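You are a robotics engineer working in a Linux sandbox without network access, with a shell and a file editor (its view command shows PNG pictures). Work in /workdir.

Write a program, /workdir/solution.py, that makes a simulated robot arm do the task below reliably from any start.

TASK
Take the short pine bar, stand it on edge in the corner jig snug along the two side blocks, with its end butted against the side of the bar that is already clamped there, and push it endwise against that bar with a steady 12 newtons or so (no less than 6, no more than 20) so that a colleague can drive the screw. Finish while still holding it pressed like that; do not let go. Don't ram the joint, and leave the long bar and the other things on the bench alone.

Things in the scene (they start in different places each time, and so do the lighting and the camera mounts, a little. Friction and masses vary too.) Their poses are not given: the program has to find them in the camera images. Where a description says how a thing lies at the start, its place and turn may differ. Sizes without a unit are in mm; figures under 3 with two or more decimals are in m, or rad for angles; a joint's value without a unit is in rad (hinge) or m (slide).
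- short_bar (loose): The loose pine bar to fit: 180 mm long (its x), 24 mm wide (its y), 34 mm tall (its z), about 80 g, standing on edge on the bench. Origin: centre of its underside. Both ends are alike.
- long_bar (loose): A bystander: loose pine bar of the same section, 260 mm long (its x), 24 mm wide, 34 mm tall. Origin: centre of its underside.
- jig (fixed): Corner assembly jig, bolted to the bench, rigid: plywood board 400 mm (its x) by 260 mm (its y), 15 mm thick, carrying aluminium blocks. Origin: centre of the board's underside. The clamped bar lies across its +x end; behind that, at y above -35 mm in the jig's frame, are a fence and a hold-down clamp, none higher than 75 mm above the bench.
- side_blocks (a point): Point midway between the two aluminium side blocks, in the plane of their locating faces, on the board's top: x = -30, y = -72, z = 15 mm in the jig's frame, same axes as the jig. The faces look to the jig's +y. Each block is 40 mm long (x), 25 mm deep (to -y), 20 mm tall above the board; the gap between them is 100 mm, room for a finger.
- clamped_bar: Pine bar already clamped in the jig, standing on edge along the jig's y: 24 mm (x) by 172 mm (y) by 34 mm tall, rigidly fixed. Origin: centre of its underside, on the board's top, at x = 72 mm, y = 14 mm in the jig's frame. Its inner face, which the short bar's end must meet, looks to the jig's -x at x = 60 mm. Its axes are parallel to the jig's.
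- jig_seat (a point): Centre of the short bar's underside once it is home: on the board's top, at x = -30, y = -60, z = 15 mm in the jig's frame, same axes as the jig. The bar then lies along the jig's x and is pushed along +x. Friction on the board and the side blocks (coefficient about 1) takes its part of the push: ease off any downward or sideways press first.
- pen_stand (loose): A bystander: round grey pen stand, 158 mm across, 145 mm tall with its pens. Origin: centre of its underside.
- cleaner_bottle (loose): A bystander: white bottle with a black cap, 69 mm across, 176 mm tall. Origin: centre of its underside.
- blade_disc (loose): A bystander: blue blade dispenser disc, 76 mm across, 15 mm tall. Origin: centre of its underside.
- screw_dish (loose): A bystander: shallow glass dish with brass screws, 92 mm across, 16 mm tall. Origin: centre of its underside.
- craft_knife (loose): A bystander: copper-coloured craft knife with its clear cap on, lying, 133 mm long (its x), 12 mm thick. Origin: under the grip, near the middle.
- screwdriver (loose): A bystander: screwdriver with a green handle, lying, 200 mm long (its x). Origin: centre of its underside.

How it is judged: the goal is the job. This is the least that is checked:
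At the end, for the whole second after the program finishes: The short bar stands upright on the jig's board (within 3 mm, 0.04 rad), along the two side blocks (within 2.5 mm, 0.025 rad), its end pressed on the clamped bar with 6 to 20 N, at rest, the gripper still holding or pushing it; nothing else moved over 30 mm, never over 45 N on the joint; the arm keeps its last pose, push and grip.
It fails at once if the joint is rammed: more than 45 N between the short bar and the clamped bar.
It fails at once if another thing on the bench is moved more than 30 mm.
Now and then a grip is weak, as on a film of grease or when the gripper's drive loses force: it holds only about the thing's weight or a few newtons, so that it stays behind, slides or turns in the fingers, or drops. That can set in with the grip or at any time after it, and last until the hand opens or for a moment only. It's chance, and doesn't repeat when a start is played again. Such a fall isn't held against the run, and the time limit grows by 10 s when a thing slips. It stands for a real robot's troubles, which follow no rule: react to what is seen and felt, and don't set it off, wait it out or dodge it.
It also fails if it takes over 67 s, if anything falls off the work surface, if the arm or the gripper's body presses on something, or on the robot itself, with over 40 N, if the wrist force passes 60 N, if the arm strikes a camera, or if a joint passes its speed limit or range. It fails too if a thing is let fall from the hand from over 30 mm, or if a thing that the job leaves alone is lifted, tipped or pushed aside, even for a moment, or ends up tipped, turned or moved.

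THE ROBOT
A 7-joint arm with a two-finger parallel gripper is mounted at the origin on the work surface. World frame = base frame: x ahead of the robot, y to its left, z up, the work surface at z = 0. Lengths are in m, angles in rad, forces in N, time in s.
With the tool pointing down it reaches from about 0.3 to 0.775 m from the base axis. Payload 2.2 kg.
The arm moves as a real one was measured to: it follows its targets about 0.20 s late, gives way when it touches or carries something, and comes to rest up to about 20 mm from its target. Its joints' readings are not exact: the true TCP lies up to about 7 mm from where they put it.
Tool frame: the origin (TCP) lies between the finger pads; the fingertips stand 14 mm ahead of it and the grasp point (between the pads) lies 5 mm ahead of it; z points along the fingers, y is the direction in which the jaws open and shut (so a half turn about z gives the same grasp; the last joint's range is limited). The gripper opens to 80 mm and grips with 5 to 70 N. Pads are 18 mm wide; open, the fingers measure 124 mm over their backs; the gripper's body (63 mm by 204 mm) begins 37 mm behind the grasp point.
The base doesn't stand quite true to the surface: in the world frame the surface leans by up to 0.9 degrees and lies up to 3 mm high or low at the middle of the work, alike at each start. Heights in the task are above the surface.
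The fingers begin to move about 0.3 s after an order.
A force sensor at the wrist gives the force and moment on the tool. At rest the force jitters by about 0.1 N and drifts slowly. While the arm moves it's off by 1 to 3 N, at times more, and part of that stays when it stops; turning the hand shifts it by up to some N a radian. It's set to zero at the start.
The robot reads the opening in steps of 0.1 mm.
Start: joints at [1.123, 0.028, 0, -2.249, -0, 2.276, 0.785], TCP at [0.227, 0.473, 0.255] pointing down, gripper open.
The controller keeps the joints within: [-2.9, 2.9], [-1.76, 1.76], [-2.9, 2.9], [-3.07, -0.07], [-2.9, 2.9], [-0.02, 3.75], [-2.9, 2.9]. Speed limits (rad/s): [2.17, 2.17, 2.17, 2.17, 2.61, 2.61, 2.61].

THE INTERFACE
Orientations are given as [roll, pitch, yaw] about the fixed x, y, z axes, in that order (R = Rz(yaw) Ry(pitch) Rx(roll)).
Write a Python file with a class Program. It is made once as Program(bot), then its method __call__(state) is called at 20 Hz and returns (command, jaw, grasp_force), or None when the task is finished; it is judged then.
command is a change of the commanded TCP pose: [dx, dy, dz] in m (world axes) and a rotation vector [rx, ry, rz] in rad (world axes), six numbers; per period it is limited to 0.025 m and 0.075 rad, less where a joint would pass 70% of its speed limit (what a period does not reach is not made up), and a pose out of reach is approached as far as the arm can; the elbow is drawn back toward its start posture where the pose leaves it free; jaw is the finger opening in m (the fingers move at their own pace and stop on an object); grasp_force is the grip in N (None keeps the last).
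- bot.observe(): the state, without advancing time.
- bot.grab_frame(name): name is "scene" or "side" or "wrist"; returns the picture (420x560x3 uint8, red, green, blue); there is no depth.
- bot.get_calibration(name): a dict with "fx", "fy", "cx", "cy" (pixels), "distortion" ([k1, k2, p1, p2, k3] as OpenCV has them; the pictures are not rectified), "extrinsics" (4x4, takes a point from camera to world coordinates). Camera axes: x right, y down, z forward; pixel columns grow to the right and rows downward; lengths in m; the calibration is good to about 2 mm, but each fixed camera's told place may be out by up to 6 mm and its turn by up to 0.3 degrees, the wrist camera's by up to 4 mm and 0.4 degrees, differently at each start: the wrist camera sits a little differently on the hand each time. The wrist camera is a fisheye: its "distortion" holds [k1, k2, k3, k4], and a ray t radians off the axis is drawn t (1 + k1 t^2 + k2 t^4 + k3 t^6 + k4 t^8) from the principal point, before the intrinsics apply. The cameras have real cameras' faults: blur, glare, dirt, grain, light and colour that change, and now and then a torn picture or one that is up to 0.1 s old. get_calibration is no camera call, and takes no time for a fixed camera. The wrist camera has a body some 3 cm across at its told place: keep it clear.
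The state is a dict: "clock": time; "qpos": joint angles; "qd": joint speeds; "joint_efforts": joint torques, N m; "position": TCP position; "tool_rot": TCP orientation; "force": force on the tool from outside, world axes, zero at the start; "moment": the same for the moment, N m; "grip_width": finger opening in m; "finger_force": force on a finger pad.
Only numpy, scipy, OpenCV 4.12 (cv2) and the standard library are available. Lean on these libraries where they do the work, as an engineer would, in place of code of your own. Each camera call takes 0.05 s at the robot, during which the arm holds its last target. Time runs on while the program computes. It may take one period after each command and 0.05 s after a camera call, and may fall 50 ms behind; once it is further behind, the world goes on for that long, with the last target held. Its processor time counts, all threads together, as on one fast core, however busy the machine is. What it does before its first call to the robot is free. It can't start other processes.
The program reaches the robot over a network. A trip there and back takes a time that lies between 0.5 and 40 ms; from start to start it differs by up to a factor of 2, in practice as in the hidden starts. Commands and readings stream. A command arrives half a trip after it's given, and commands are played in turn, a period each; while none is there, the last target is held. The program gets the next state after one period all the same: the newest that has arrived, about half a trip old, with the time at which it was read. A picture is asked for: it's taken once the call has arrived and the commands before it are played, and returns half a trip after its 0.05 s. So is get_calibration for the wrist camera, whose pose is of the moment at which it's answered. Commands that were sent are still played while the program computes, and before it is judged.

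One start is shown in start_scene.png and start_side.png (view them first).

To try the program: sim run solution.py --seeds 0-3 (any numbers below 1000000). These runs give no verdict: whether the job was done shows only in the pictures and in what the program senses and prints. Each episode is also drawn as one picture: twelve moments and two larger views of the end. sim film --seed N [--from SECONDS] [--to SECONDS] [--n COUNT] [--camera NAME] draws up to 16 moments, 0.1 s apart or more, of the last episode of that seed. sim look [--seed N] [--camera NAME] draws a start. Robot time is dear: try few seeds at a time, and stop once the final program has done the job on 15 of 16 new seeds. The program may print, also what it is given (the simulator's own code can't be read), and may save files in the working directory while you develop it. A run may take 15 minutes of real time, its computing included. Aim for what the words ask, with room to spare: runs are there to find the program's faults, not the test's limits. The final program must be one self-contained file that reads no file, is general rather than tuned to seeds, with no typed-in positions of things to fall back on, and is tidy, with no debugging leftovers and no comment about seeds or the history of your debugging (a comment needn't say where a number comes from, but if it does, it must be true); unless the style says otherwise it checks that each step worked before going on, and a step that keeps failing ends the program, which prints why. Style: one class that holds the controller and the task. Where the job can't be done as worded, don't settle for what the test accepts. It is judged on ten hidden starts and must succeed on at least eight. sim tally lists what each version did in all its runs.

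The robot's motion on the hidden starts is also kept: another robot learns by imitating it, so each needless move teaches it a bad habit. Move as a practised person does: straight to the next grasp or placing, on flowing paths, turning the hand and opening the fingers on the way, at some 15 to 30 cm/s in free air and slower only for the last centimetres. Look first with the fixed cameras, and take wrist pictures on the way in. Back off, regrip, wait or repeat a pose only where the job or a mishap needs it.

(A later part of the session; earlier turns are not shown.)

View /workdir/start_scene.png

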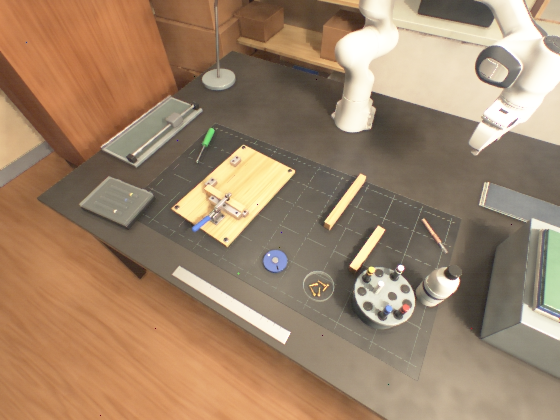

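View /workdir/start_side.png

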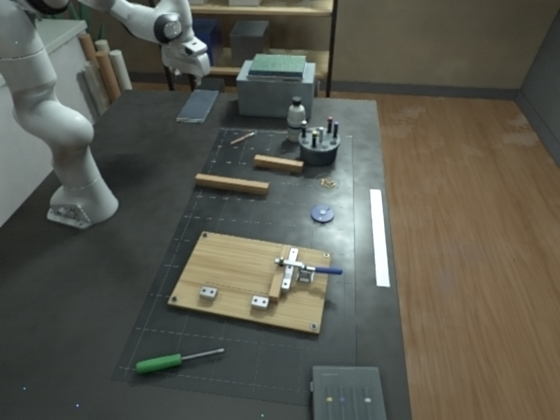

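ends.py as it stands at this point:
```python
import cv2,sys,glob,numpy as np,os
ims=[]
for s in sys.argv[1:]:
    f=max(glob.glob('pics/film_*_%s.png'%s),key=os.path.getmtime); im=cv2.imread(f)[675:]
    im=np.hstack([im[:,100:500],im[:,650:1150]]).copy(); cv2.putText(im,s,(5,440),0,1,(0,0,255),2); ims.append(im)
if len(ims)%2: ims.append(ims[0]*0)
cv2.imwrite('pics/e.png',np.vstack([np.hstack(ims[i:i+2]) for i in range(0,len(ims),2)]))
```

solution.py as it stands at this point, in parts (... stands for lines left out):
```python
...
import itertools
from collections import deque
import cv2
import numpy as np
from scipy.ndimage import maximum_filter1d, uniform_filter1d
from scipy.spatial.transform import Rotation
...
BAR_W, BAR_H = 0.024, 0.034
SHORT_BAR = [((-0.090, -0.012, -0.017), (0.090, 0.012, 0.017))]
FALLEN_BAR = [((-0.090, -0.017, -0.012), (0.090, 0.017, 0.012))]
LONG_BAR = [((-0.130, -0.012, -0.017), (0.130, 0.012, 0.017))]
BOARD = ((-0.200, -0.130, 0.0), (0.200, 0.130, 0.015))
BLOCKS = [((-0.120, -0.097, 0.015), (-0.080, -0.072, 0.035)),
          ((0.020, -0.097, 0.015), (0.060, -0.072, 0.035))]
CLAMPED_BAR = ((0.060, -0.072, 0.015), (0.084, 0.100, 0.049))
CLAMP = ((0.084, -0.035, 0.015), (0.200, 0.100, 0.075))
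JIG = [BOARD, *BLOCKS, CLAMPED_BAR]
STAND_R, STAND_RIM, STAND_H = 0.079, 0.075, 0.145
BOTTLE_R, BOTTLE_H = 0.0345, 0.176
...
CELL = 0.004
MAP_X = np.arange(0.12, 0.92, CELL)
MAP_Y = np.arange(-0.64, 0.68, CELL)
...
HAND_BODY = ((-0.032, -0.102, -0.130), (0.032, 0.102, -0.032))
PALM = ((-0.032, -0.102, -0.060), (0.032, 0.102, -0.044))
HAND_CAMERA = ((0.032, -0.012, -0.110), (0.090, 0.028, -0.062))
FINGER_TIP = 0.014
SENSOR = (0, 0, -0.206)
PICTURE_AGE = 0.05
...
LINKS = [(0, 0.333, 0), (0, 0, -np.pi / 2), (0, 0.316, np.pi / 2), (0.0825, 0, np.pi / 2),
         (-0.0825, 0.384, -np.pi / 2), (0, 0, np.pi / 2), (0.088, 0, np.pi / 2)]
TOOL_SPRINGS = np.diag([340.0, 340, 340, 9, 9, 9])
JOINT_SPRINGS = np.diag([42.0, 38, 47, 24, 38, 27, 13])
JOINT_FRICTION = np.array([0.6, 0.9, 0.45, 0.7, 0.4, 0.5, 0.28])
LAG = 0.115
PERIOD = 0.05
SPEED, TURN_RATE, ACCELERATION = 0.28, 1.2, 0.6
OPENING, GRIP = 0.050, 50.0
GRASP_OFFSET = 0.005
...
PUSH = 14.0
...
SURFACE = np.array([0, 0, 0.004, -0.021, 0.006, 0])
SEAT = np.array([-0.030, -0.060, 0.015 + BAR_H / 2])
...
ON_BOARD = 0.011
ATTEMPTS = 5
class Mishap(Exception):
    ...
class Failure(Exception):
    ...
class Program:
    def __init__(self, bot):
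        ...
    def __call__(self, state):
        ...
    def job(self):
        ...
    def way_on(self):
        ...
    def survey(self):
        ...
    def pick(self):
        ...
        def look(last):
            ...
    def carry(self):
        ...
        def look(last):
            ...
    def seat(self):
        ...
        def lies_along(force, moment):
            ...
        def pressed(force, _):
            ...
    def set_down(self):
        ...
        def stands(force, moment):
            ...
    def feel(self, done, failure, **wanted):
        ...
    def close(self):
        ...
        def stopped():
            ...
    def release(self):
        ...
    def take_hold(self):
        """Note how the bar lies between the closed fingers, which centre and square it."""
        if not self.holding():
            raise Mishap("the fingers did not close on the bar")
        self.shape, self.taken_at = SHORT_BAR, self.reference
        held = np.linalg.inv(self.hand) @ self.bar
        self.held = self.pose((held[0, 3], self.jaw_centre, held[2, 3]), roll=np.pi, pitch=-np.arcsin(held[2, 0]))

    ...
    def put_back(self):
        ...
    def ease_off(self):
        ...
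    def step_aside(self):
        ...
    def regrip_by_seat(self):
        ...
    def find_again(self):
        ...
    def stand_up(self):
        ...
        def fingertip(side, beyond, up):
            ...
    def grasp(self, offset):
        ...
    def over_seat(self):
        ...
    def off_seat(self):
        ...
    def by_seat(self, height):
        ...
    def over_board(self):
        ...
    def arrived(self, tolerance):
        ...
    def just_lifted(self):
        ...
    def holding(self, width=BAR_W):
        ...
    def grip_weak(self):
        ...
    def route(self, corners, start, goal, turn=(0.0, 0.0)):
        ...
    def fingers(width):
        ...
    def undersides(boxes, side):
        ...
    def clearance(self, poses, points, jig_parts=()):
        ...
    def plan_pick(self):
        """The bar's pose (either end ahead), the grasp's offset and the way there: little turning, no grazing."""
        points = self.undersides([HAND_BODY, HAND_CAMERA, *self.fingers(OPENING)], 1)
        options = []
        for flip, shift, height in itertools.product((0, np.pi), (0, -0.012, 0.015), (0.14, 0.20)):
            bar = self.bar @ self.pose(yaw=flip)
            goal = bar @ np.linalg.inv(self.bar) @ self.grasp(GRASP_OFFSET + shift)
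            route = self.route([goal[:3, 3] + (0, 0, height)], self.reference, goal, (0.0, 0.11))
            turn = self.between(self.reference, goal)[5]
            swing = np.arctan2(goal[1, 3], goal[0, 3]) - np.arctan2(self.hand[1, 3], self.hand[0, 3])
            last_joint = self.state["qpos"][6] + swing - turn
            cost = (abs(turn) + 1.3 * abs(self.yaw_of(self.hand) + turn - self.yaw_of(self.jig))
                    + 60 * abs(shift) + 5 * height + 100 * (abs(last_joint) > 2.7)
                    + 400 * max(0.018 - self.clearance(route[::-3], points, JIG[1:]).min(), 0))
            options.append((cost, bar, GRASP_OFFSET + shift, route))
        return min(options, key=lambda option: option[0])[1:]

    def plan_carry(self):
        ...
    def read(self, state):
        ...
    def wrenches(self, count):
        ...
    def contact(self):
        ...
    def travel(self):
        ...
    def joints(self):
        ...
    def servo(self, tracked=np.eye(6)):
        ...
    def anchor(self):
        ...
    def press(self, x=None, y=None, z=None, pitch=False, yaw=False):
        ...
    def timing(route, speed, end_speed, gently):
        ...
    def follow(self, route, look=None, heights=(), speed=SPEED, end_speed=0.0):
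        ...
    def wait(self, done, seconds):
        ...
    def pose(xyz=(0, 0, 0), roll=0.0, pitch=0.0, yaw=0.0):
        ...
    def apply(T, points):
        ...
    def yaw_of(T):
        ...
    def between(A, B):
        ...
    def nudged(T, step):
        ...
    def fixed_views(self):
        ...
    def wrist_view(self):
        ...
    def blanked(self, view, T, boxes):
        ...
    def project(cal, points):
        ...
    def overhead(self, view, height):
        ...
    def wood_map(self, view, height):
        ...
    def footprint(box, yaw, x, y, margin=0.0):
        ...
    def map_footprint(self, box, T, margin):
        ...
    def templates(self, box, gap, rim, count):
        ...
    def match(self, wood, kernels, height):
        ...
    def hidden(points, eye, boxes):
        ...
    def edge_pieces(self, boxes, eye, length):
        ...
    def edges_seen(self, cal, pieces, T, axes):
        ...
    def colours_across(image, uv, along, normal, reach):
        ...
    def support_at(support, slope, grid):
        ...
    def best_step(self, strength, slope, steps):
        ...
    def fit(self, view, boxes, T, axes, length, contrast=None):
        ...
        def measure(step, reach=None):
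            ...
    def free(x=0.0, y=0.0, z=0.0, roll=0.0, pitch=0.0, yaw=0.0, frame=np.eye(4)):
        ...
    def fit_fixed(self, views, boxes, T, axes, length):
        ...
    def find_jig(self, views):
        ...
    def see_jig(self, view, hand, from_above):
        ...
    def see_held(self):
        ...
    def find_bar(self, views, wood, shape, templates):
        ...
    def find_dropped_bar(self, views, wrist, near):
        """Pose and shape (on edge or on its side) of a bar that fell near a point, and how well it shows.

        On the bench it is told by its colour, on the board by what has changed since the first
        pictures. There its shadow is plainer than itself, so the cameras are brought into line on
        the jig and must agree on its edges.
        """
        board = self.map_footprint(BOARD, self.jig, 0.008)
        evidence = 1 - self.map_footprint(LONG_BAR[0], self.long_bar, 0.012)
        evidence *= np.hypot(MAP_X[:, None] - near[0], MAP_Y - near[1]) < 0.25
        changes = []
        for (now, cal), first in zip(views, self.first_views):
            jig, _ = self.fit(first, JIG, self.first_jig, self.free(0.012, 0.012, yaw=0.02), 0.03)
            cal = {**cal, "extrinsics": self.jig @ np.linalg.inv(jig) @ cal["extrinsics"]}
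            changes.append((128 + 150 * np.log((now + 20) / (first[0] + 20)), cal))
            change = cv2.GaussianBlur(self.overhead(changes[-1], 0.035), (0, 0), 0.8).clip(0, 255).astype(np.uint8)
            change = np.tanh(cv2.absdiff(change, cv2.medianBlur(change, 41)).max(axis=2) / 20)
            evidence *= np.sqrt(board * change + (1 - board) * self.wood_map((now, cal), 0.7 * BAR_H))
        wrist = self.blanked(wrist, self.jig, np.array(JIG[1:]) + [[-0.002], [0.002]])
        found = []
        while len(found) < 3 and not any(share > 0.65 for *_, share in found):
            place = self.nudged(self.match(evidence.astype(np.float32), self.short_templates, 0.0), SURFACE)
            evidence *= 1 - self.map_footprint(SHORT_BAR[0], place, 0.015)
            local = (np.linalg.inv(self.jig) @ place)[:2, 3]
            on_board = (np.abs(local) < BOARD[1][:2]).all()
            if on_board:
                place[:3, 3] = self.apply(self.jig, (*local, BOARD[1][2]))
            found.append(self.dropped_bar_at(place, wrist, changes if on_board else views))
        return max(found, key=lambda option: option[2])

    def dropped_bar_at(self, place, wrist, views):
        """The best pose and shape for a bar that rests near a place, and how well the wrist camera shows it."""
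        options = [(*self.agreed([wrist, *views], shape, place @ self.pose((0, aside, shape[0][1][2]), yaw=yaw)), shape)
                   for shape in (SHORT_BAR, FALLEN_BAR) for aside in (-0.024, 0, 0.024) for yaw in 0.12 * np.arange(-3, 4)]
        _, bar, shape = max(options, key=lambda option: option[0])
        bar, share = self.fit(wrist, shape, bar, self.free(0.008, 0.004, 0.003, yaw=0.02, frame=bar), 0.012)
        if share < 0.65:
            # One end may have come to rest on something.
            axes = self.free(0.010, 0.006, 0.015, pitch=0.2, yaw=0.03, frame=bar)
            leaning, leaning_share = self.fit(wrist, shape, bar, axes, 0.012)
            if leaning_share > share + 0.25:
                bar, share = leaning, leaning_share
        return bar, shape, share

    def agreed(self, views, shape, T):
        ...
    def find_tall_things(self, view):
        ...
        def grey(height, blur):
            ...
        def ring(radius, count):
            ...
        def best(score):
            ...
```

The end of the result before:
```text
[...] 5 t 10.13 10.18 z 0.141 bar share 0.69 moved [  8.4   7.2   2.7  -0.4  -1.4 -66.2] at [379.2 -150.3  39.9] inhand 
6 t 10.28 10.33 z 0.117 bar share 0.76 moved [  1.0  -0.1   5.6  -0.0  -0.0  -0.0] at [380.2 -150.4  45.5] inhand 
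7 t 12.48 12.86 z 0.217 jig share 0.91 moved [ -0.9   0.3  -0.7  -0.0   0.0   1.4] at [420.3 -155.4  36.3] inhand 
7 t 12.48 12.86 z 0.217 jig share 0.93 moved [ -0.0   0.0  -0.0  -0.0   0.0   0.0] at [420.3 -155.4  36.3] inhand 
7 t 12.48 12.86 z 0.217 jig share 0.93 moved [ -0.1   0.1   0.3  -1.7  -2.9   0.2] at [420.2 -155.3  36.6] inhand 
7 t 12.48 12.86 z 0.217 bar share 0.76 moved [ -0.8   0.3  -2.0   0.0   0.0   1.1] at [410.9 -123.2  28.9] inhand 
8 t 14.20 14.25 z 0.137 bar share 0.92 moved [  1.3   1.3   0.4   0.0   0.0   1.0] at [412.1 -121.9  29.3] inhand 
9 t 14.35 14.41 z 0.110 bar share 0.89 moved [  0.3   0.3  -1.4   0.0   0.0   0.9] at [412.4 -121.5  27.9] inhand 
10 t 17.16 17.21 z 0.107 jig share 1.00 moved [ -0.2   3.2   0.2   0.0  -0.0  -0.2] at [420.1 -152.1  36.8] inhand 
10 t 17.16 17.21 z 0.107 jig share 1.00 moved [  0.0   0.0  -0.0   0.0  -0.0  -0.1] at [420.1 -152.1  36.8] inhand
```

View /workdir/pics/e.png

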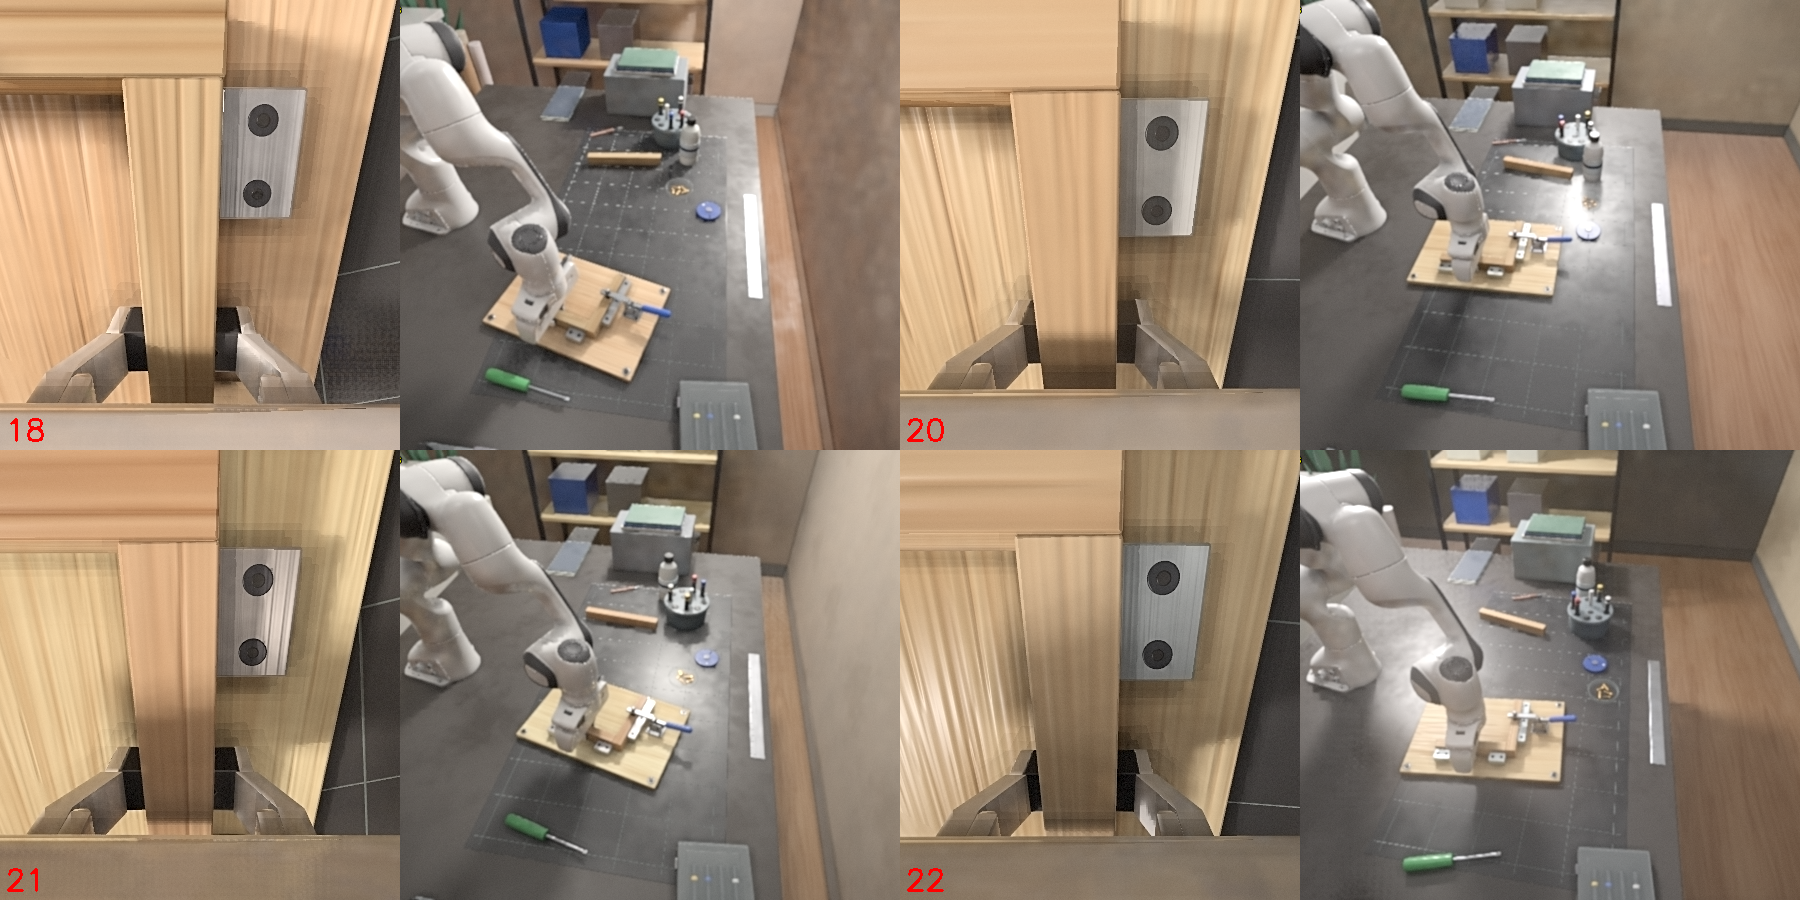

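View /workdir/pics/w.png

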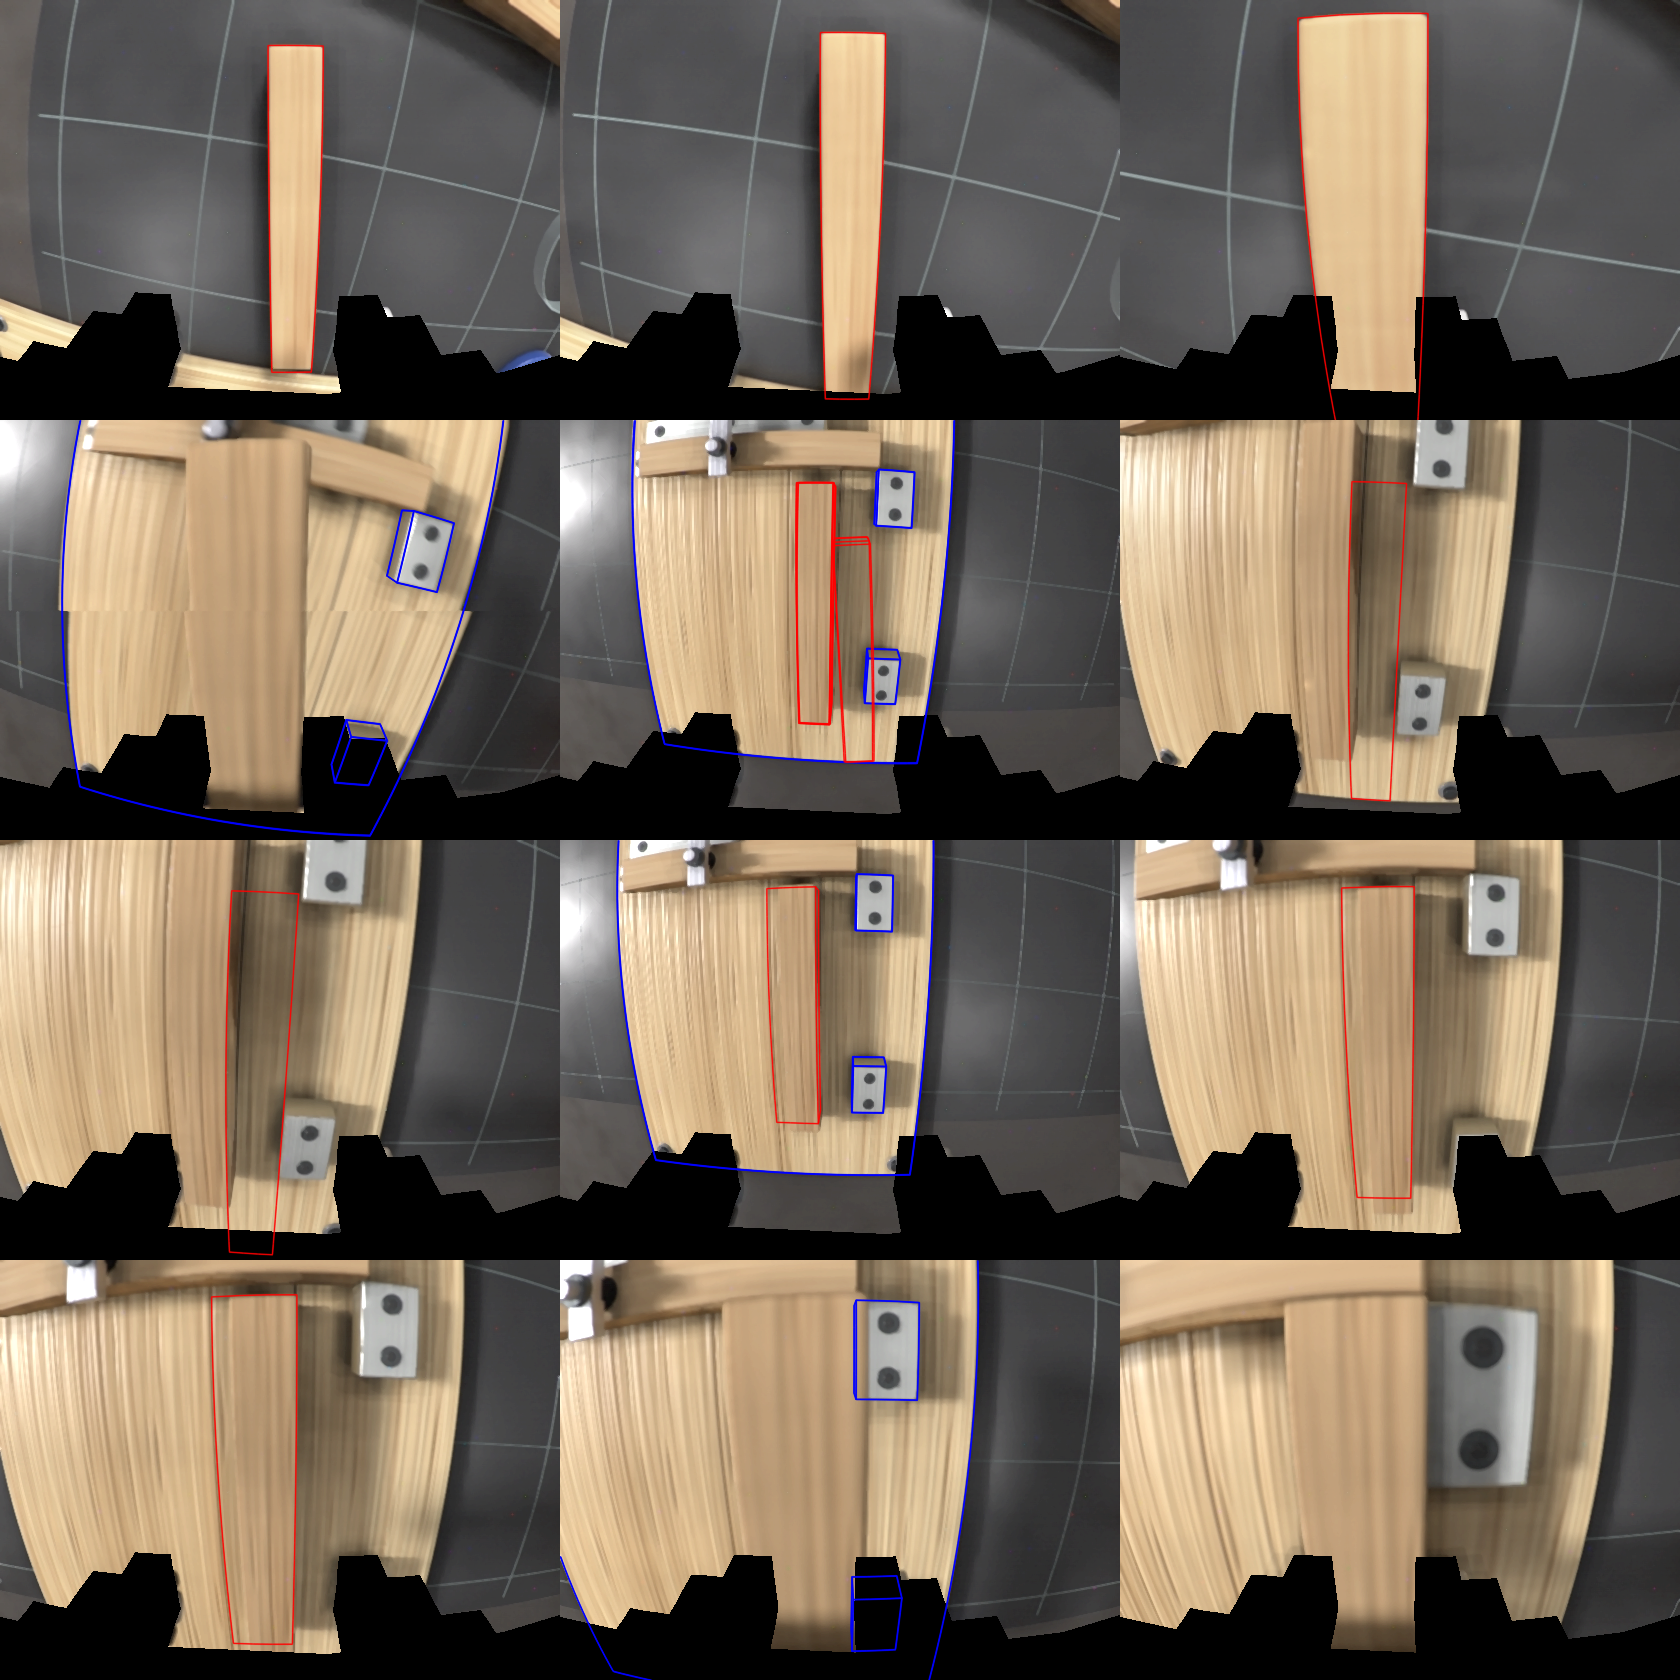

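```bash
cd /workdir && python3 - <<'P'
s=open('solution.py').read()
def rep(a,b):
    global s
    assert s.count(a)==1,(s.count(a),a)
    s=s.replace(a,b)
rep('''        return max(found, key=lambda option: option[2])
''','''        return found[np.argmax([share - 0.08 * rank for rank, (*_, share) in enumerate(found)])]
''')
rep('''        self.shape, self.taken_at = SHORT_BAR, self.reference
        held = np.linalg.inv(self.hand) @ self.bar
''','''        # A bar of this width stands on edge, even if it looked as though it lay on its side.
        self.bar = self.bar @ self.pose((0, 0, BAR_H / 2 + self.shape[0][0][2]))
        self.shape, self.taken_at = SHORT_BAR, self.reference
        held = np.linalg.inv(self.hand) @ self.bar
''')
rep('''        options = [(*self.agreed([wrist, *views], shape, place @ self.pose((0, aside, shape[0][1][2]), yaw=yaw)), shape)
                   for shape in (SHORT_BAR, FALLEN_BAR) for aside in (-0.024, 0, 0.024) for yaw in 0.12 * np.arange(-3, 4)]
''','''        options = []
        for shape, aside, yaw in itertools.product((SHORT_BAR, FALLEN_BAR), (-0.024, 0, 0.024), np.arange(-3, 4)):
            guess = place @ self.pose((0, aside, shape[0][1][2]), yaw=0.12 * yaw)
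            options.append((*self.agreed([wrist, *views], shape, guess), shape))
''')
open('solution.py','w').write(s)
P
awk 'length>120{print FILENAME":"FNR": "length}' solution.py; grep -n -i -E "seed|debug|open\(|pickle" solution.py; sed -n 1,370p solution.py
```

```text
"""Fit the short pine bar into the corner jig and hold it pressed against the clamped bar.

The fixed cameras find the things and the wrist camera sharpens that on the way in. The bar is
then felt home: down on to the board, across to the side blocks, along to the clamped bar.
Poses are 4x4 matrices; a step is a shift and a rotation vector in world axes.
"""
import itertools
from collections import deque

import cv2
import numpy as np
from scipy.ndimage import maximum_filter1d, uniform_filter1d
from scipy.spatial.transform import Rotation

# Shapes are boxes (low corner, high corner) in their own frames; bars are centred on theirs.
BAR_W, BAR_H = 0.024, 0.034
SHORT_BAR = [((-0.090, -0.012, -0.017), (0.090, 0.012, 0.017))]
FALLEN_BAR = [((-0.090, -0.017, -0.012), (0.090, 0.017, 0.012))]
LONG_BAR = [((-0.130, -0.012, -0.017), (0.130, 0.012, 0.017))]
BOARD = ((-0.200, -0.130, 0.0), (0.200, 0.130, 0.015))
BLOCKS = [((-0.120, -0.097, 0.015), (-0.080, -0.072, 0.035)),
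          ((0.020, -0.097, 0.015), (0.060, -0.072, 0.035))]
CLAMPED_BAR = ((0.060, -0.072, 0.015), (0.084, 0.100, 0.049))
CLAMP = ((0.084, -0.035, 0.015), (0.200, 0.100, 0.075))
JIG = [BOARD, *BLOCKS, CLAMPED_BAR]
STAND_R, STAND_RIM, STAND_H = 0.079, 0.075, 0.145
BOTTLE_R, BOTTLE_H = 0.0345, 0.176

# The overhead map covers the bench within the arm's reach.
CELL = 0.004
MAP_X = np.arange(0.12, 0.92, CELL)
MAP_Y = np.arange(-0.64, 0.68, CELL)

# The hand, in the tool frame.
HAND_BODY = ((-0.032, -0.102, -0.130), (0.032, 0.102, -0.032))
PALM = ((-0.032, -0.102, -0.060), (0.032, 0.102, -0.044))
HAND_CAMERA = ((0.032, -0.012, -0.110), (0.090, 0.028, -0.062))
FINGER_TIP = 0.014
SENSOR = (0, 0, -0.206)
PICTURE_AGE = 0.05

# The arm: link table (a, d, alpha), then its springs, joint friction and lag.
LINKS = [(0, 0.333, 0), (0, 0, -np.pi / 2), (0, 0.316, np.pi / 2), (0.0825, 0, np.pi / 2),
         (-0.0825, 0.384, -np.pi / 2), (0, 0, np.pi / 2), (0.088, 0, np.pi / 2)]
TOOL_SPRINGS = np.diag([340.0, 340, 340, 9, 9, 9])
JOINT_SPRINGS = np.diag([42.0, 38, 47, 24, 38, 27, 13])
JOINT_FRICTION = np.array([0.6, 0.9, 0.45, 0.7, 0.4, 0.5, 0.28])
LAG = 0.115
PERIOD = 0.05

SPEED, TURN_RATE, ACCELERATION = 0.28, 1.2, 0.6
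OPENING, GRIP = 0.050, 50.0
GRASP_OFFSET = 0.005
# 12 N for the joint, and 2 N for the friction on the board and the blocks.
PUSH = 14.0
# The surface's height and lean as the arm's readings have them, measured by touch and wrist camera.
SURFACE = np.array([0, 0, 0.004, -0.021, 0.006, 0])
SEAT = np.array([-0.030, -0.060, 0.015 + BAR_H / 2])
# A bar that seems higher than this above its seat is not taken to stand on the board.
ON_BOARD = 0.011
ATTEMPTS = 5


class Mishap(Exception):
    """A step did not work; the bar has to be taken afresh."""


class Failure(Exception):
    """The job cannot go on."""


class Program:
    def __init__(self, bot):
        self.board_templates = self.templates(BOARD, 0.006, 0.022, 30)
        self.long_templates = self.templates(LONG_BAR[0], 0.008, 0.020, 48)
        self.short_templates = self.templates(SHORT_BAR[0], 0.008, 0.020, 36)
        self.bot = bot
        self.history = deque(maxlen=12)
        self.read(bot.observe())
        self.reference = self.commanded = self.aimed = self.hand
        self.expected = [self.hand, self.hand]
        self.trim = np.zeros(6)
        self.friction = np.zeros(7)
        self.zero = np.zeros(6)
        self.load = np.zeros(3)
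        self.servo_clock = self.state["clock"]
        self.jaw = self.state["grip_width"]
        self.held = None
        self.jaw_centre = 0.0
        self.shape = SHORT_BAR
        self.jig_seen = self.bar_seen = False
        self.steps = self.job()

    def __call__(self, state):
        self.read(state)
        try:
            return next(self.steps), self.jaw, GRIP
        except StopIteration:
            return None
        except Failure as failure:
            print(f"Stopped: {failure}")
            return None

    # ---------------------------------------------------------------------- task

    def job(self):
        self.survey()
        steps = [self.pick, self.carry, self.seat]
        for _ in range(ATTEMPTS):
            try:
                for step in steps:
                    yield from step()
                return
            except Mishap as mishap:
                print(f"At {self.state['clock']:.1f} s: {mishap}.")
                steps = self.way_on()
        raise Failure(f"the bar is not home after {ATTEMPTS} attempts")

    def way_on(self):
        """The steps that are left after a mishap."""
        if self.held is None or not self.holding():
            return [self.find_again, self.pick, self.carry, self.seat]
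        if self.by_seat(ON_BOARD):
            return [self.regrip_by_seat, self.seat]
        if self.by_seat(0.045):
            return [self.step_aside, self.seat]
        if self.just_lifted():
            return [self.put_back, self.carry, self.seat]
        return [self.ease_off, self.carry, self.seat]

    def survey(self):
        """Find everything with the fixed cameras."""
        self.wrist_lens = self.bot.get_calibration("wrist")
        self.wrist_mount = np.linalg.inv(self.hand) @ self.wrist_lens["extrinsics"]
        for _ in range(3):
            views = self.fixed_views()
            jig, jig_share = self.find_jig(views)
            wood = self.wood_map(views[0], 0.7 * BAR_H) * (1 - self.map_footprint(BOARD, jig, 0.008))
            self.long_bar, long_share = self.find_bar(views, wood, LONG_BAR, self.long_templates)
            wood *= 1 - self.map_footprint(LONG_BAR[0], self.long_bar, 0.012)
            bar, bar_share = self.find_bar(views, wood, SHORT_BAR, self.short_templates)
            if min(jig_share, long_share, bar_share) > 0.45:
                self.first_views, self.first_jig = views, jig
                self.jig, self.bar = self.nudged(jig, SURFACE), self.nudged(bar, SURFACE)
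                self.tall_things = self.find_tall_things(views[0])
                return
        raise Failure("the fixed cameras do not show the jig and both bars")

    def pick(self):
        """Go to the bar, looking at it on the way down, and grip it."""
        self.jaw = OPENING
        self.bar, offset, route = self.plan_pick()
        sightings = []

        def look(last):
            spans = (0.012, 0.005, 0.004, 0, 0, 0.025) if self.bar_seen else (0.020, 0.018, 0.012, 0, 0, 0.08)
            bar, share = self.fit(self.wrist_view()[0], self.shape, self.bar, self.free(*spans, self.bar), 0.012)
            if share > 0.6:
                sightings.append(bar)
                # On the way down, a stale picture makes the bar seem lower than it is.
                self.bar = [T for T in sightings if T[2, 3] > sightings[0][2, 3] - 0.003][-1]
            if last and not (sightings or self.bar_seen):
                raise Mishap("the wrist camera does not show the bar where it was expected")
            return self.grasp(offset)

        yield from self.follow(route, look, (0.105, 0.078))
        yield from self.close()
        if self.holding(BAR_H):
            yield from self.stand_up()
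        self.take_hold()

    def carry(self):
        """Bring the bar to just above the board, looking at the jig on the way down."""
        route = self.plan_carry()
        heights = [h for h in (0.100, 0.054) if h < route[:, 2, 3].max() - route[-1, 2, 3]]

        def look(last):
            self.see_jig(*self.wrist_view(), from_above=not last)
            if last and not self.jig_seen:
                raise Mishap("the wrist camera does not show the jig where it was expected")
            return self.over_seat()

        start = self.hand[2, 3]
        to_measure = not self.over_board()
        for command in self.follow(route, look, heights, end_speed=0.03):
            yield command
            if not self.holding():
                raise Mishap("the bar has slipped out of the hand")
            if self.grip_weak() and self.just_lifted() and not self.by_seat(0.045):
                raise Mishap("the grip is weak")
            if to_measure and self.hand[2, 3] > start + 0.004:
                self.see_held()
                to_measure = False
            wrenches = self.wrenches(8)
            self.zero = np.median(wrenches[:-2], axis=0)
            descending = self.reference[2, 3] < self.hand[2, 3] - 0.002
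            if descending and self.by_seat(0.060) and wrenches[-2:, 2].min() - self.zero[2] > 3.5:
                self.anchor()
                return

    def seat(self):
        """Feel the bar home and press it on the clamped bar."""
        calm = deque(maxlen=8)

        def lies_along(force, moment):
            return -force[1] > 4.5 and abs(moment[2]) < 0.045 * -force[1] and self.travel()[1] < 0.0005

        def pressed(force, _):
            calm.append(abs(force[0] - PUSH) < 1.5 and np.abs(force[1:]).sum() < 4.5 and self.travel().max() < 0.0005)
            return sum(calm) == calm.maxlen

        yield from self.set_down()
        if self.off_seat()[2] > ON_BOARD:
            raise Mishap("the bar has come to stand too high")
        yield from self.feel(lies_along, "the bar does not come to lie along the blocks", y=-7.0, z=-1.5, yaw=True)
        yield from self.feel(pressed, "the push does not become steady", x=PUSH, y=-1.5, z=-1.5)
        along, aside, up = self.off_seat()
        if along < -0.009 or aside > 0.009 or up > ON_BOARD + 0.002:
            raise Mishap("the bar has stopped short of the corner")
        print(f"The bar is home, pressed with {self.contact()[0, 0]:.1f} N.")

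    def set_down(self):
        """Lower the bar until it bears along its length."""
        def stands(force, moment):
            return -force[2] > 3.5 and abs(moment[1]) < 0.06 * -force[2]

        yield from self.feel(stands, "the bar does not come to stand on the board", z=-5.5, pitch=True)

    def feel(self, done, failure, **wanted):
        """Press as wanted until done(force, moment) holds."""
        for _ in range(round(6 / PERIOD)):
            along, aside, up = self.off_seat()
            if not self.holding():
                raise Mishap("the bar has slipped out of the hand")
            if along > 0.012 or up < -0.012:
                raise Mishap("the bar slides in the fingers")
            if aside < -0.010:
                raise Mishap("the bar has not met the side blocks")
            if self.grip_weak() and ("y" in wanted or up < 0):
                raise Mishap("the grip is weak")
            if done(*self.contact()):
                self.anchor()
                return
            yield self.press(**wanted)
        raise Mishap(failure)

    def close(self):
        """Close the fingers once the hand has arrived."""
        yield from self.wait(lambda: self.arrived(0.004), 1.0)
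        self.jaw = 0.0

        def stopped():
            widths = [state["grip_width"] for state, _ in list(self.history)[-2:]]
            gripping = self.state["finger_force"] > 1 and np.ptp(widths) < 0.0007
            return widths[-1] < (OPENING - 0.005 if gripping else 0.015)

        yield from self.wait(stopped, 1.5)

    def release(self):
        """Open the fingers until they are clear of the bar."""
        width, self.jaw, self.held = self.state["grip_width"], OPENING, None
        yield from self.wait(lambda: self.state["grip_width"] > width + 0.004, 1.5)

    def take_hold(self):
        """Note how the bar lies between the closed fingers, which centre and square it."""
        if not self.holding():
            raise Mishap("the fingers did not close on the bar")
        # A bar of this width stands on edge, even if it looked as though it lay on its side.
        self.bar = self.bar @ self.pose((0, 0, BAR_H / 2 + self.shape[0][0][2]))
        self.shape, self.taken_at = SHORT_BAR, self.reference
        held = np.linalg.inv(self.hand) @ self.bar
        self.held = self.pose((held[0, 3], self.jaw_centre, held[2, 3]), roll=np.pi, pitch=-np.arcsin(held[2, 0]))

    # ------------------------------------------------------------------ recovery

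    def put_back(self):
        """Set the bar down where it stood and take a new hold."""
        yield from self.follow(self.route([], self.reference, self.taken_at), speed=0.1)
        yield from self.release()
        yield from self.close()
        self.take_hold()

    def ease_off(self):
        """Take the force off the bar."""
        for _ in range(round(1.5 / PERIOD)):
            if np.linalg.norm(self.contact()[0]) < 1.5:
                break
            yield self.press(x=0, y=0, z=0)
        self.anchor()
        self.load[:] = 0

    def step_aside(self):
        """Set the bar down further from the corner; if it stands no lower there, it has slid down in the fingers."""
        yield from self.ease_off()
        lifted = self.reference[:3, 3] + (0, 0, 0.006)
        goal = self.reference.copy()
        goal[:3, 3] = lifted + self.jig[:3, :3] @ (-0.008, 0.013 - min(self.off_seat()[1], 0), 0)
        yield from self.follow(self.route([lifted], self.reference, goal), speed=0.05)
        yield from self.wait(lambda: self.arrived(0.002), 1.0)
        yield from self.set_down()
        if self.off_seat()[2] > ON_BOARD:
            yield from self.regrip_by_seat()

    def regrip_by_seat(self):
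        """Take a new hold on the bar where it stands in the jig."""
        yield from self.ease_off()
        along, aside, _ = self.off_seat()
        turn = self.yaw_of(np.linalg.inv(self.jig) @ self.hand)
        self.bar = self.jig @ self.pose(SEAT + (min(along, 0), max(aside, 0), 0), yaw=turn)
        yield from self.release()
        yield from self.follow(self.route([], self.reference, self.grasp(GRASP_OFFSET)), speed=0.1)
        self.zero = np.median(self.wrenches(4), axis=0)
        yield from self.close()
        self.take_hold()

    def find_again(self):
        """Raise the hand out of the cameras' way and look for the bar below it."""
        self.jaw, self.held = OPENING, None
        self.load[:] = 0
        near = self.hand[:2, 3]
        height = max(self.reference[2, 3], 0.22)
        above = self.pose((*self.reference[:2, 3], height), roll=np.pi, yaw=self.yaw_of(self.reference))
        yield from self.follow(self.route([], self.reference, above))
        yield from self.wait(lambda: self.travel().max() < 0.003, 1.0)
        views = self.fixed_views()
        wrist, hand = self.wrist_view()
        if np.linalg.norm(near - self.jig[:2, 3]) < 0.2:
            self.see_jig(wrist, hand, from_above=True)
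        self.bar, self.shape, share = self.find_dropped_bar(views, wrist, near)
        self.bar_seen = share > 0.65

    def stand_up(self):
        """Roll a bar that lies on its side on to its edge: press on its rim with one fingertip and draw it over."""
        lying = self.hand @ self.pose((np.linalg.inv(self.hand) @ self.bar)[:3, 3] * (1, 0, 0), roll=np.pi)
        lying[2, 3] = self.bar[2, 3] - self.shape[0][1][2] + BAR_W / 2

        def fingertip(side, beyond, up):
            """Hand pose with that finger's inner edge beyond and above the bottom edge that the bar rolls on."""
            place = (0, side * (BAR_H / 2 + beyond - OPENING / 2), up - BAR_W / 2 + FINGER_TIP)
            return lying @ self.pose(place, roll=np.pi)

        points = self.undersides(self.fingers(OPENING), 1)
        side = max((1, -1), key=lambda side: self.clearance(
            np.array([fingertip(side, beyond, 0.010) for beyond in (0.015, 0.035)]), points, JIG[1:]).min())
        yield from self.release()
        over = fingertip(side, -0.011, BAR_W + 0.005)
        yield from self.follow(self.route([self.reference[:3, 3] + (0, 0, 0.026)], self.reference, over), speed=0.05)
        yield from self.wait(lambda: self.arrived(0.0015) and self.travel().max() < 0.001, 1.5)
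        self.zero = np.median(self.wrenches(4), axis=0)
        while self.contact()[0, 2] > -2.5:
            if self.hand[2, 3] < over[2, 3] - 0.016:
                raise Mishap("the fingertip has missed the fallen bar")
            yield self.press(z=-4.5)
        self.anchor()
        self.load[:] = 0
        lying[2, 3] += self.hand[2, 3] - fingertip(side, -0.011, BAR_W)[2, 3]
        # The arc runs inside that of the spot pressed on, which keeps the pressure up.
        arc = [fingertip(side, *point)[:3, 3] for point in ((0.0, 0.024), (0.009, 0.021), (0.016, 0.017))]
        yield from self.follow(self.route(arc, self.reference, fingertip(side, 0.036, 0.017)), speed=0.03)
        self.shape, self.bar = SHORT_BAR, lying @ self.pose((0, side * (BAR_H + BAR_W) / 2, (BAR_H - BAR_W) / 2))
        yield from self.follow(self.route([], self.reference, self.grasp(GRASP_OFFSET)), speed=0.04)
        yield from self.close()

    # ------------------------------------------------------------ where things are

    def grasp(self, offset):
        """Hand pose that takes the bar across its width, offset from its middle, fingertips 8 mm off its base."""
        return self.bar @ self.pose((offset, 0, self.shape[0][0][2] + 0.008 + FINGER_TIP), roll=np.pi)

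    def over_seat(self):
```

```bash
cd /workdir && python3 - <<'P'
s=open('solution.py').read()
def rep(a,b):
    global s
    assert s.count(a)==1,(s.count(a),a)
    s=s.replace(a,b)
rep('''        route = self.plan_carry()
        heights = [h for h in (0.100, 0.054) if h < route[:, 2, 3].max() - route[-1, 2, 3]]

''','''        route = self.plan_carry()
        heights = (0.054,) if self.over_board() else (0.100, 0.054)

''')
rep('"""A step did not work; the bar has to be taken afresh."""','"""A step did not work, but the job can go on."""')
open('solution.py','w').write(s)
P
sim run solution.py --seeds 100-103; python3 ends.py 100 101 102 103
```

View /workdir/pics/e.png

```text
seed 100: ran (13.14 s, 0.67 s of it while the program computed)
  peaks (forces smoothed over 0.04 s; joint_speed as a share of its limit): {'wrist_N': 14.52, 'joint_speed': 0.24}
  printed:
    The bar is home, pressed with 13.8 N.
seed 101: ran (13.2 s, 0.47 s of it while the program computed)
  peaks (forces smoothed over 0.04 s; joint_speed as a share of its limit): {'wrist_N': 17.35, 'joint_speed': 0.25}
  printed:
    The bar is home, pressed with 13.7 N.
seed 102: ran (13.01 s, 0.47 s of it while the program computed)
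  peaks (forces smoothed over 0.04 s; joint_speed as a share of its limit): {'wrist_N': 15.16, 'joint_speed': 0.32}
  printed:
    The bar is home, pressed with 13.6 N.
seed 103: ran (12.81 s, 0.42 s of it while the program computed)
  peaks (forces smoothed over 0.04 s; joint_speed as a share of its limit): {'wrist_N': 13.7, 'joint_speed': 0.39}
  printed:
    The bar is home, pressed with 13.1 N.
seed 100 drawn, picture: /workdir/pics/film_56_100.png
seed 101 drawn, picture: /workdir/pics/film_56_101.png
seed 102 drawn, picture: /workdir/pics/film_56_102.png
seed 103 drawn, picture: /workdir/pics/film_56_103.png
4 run
```

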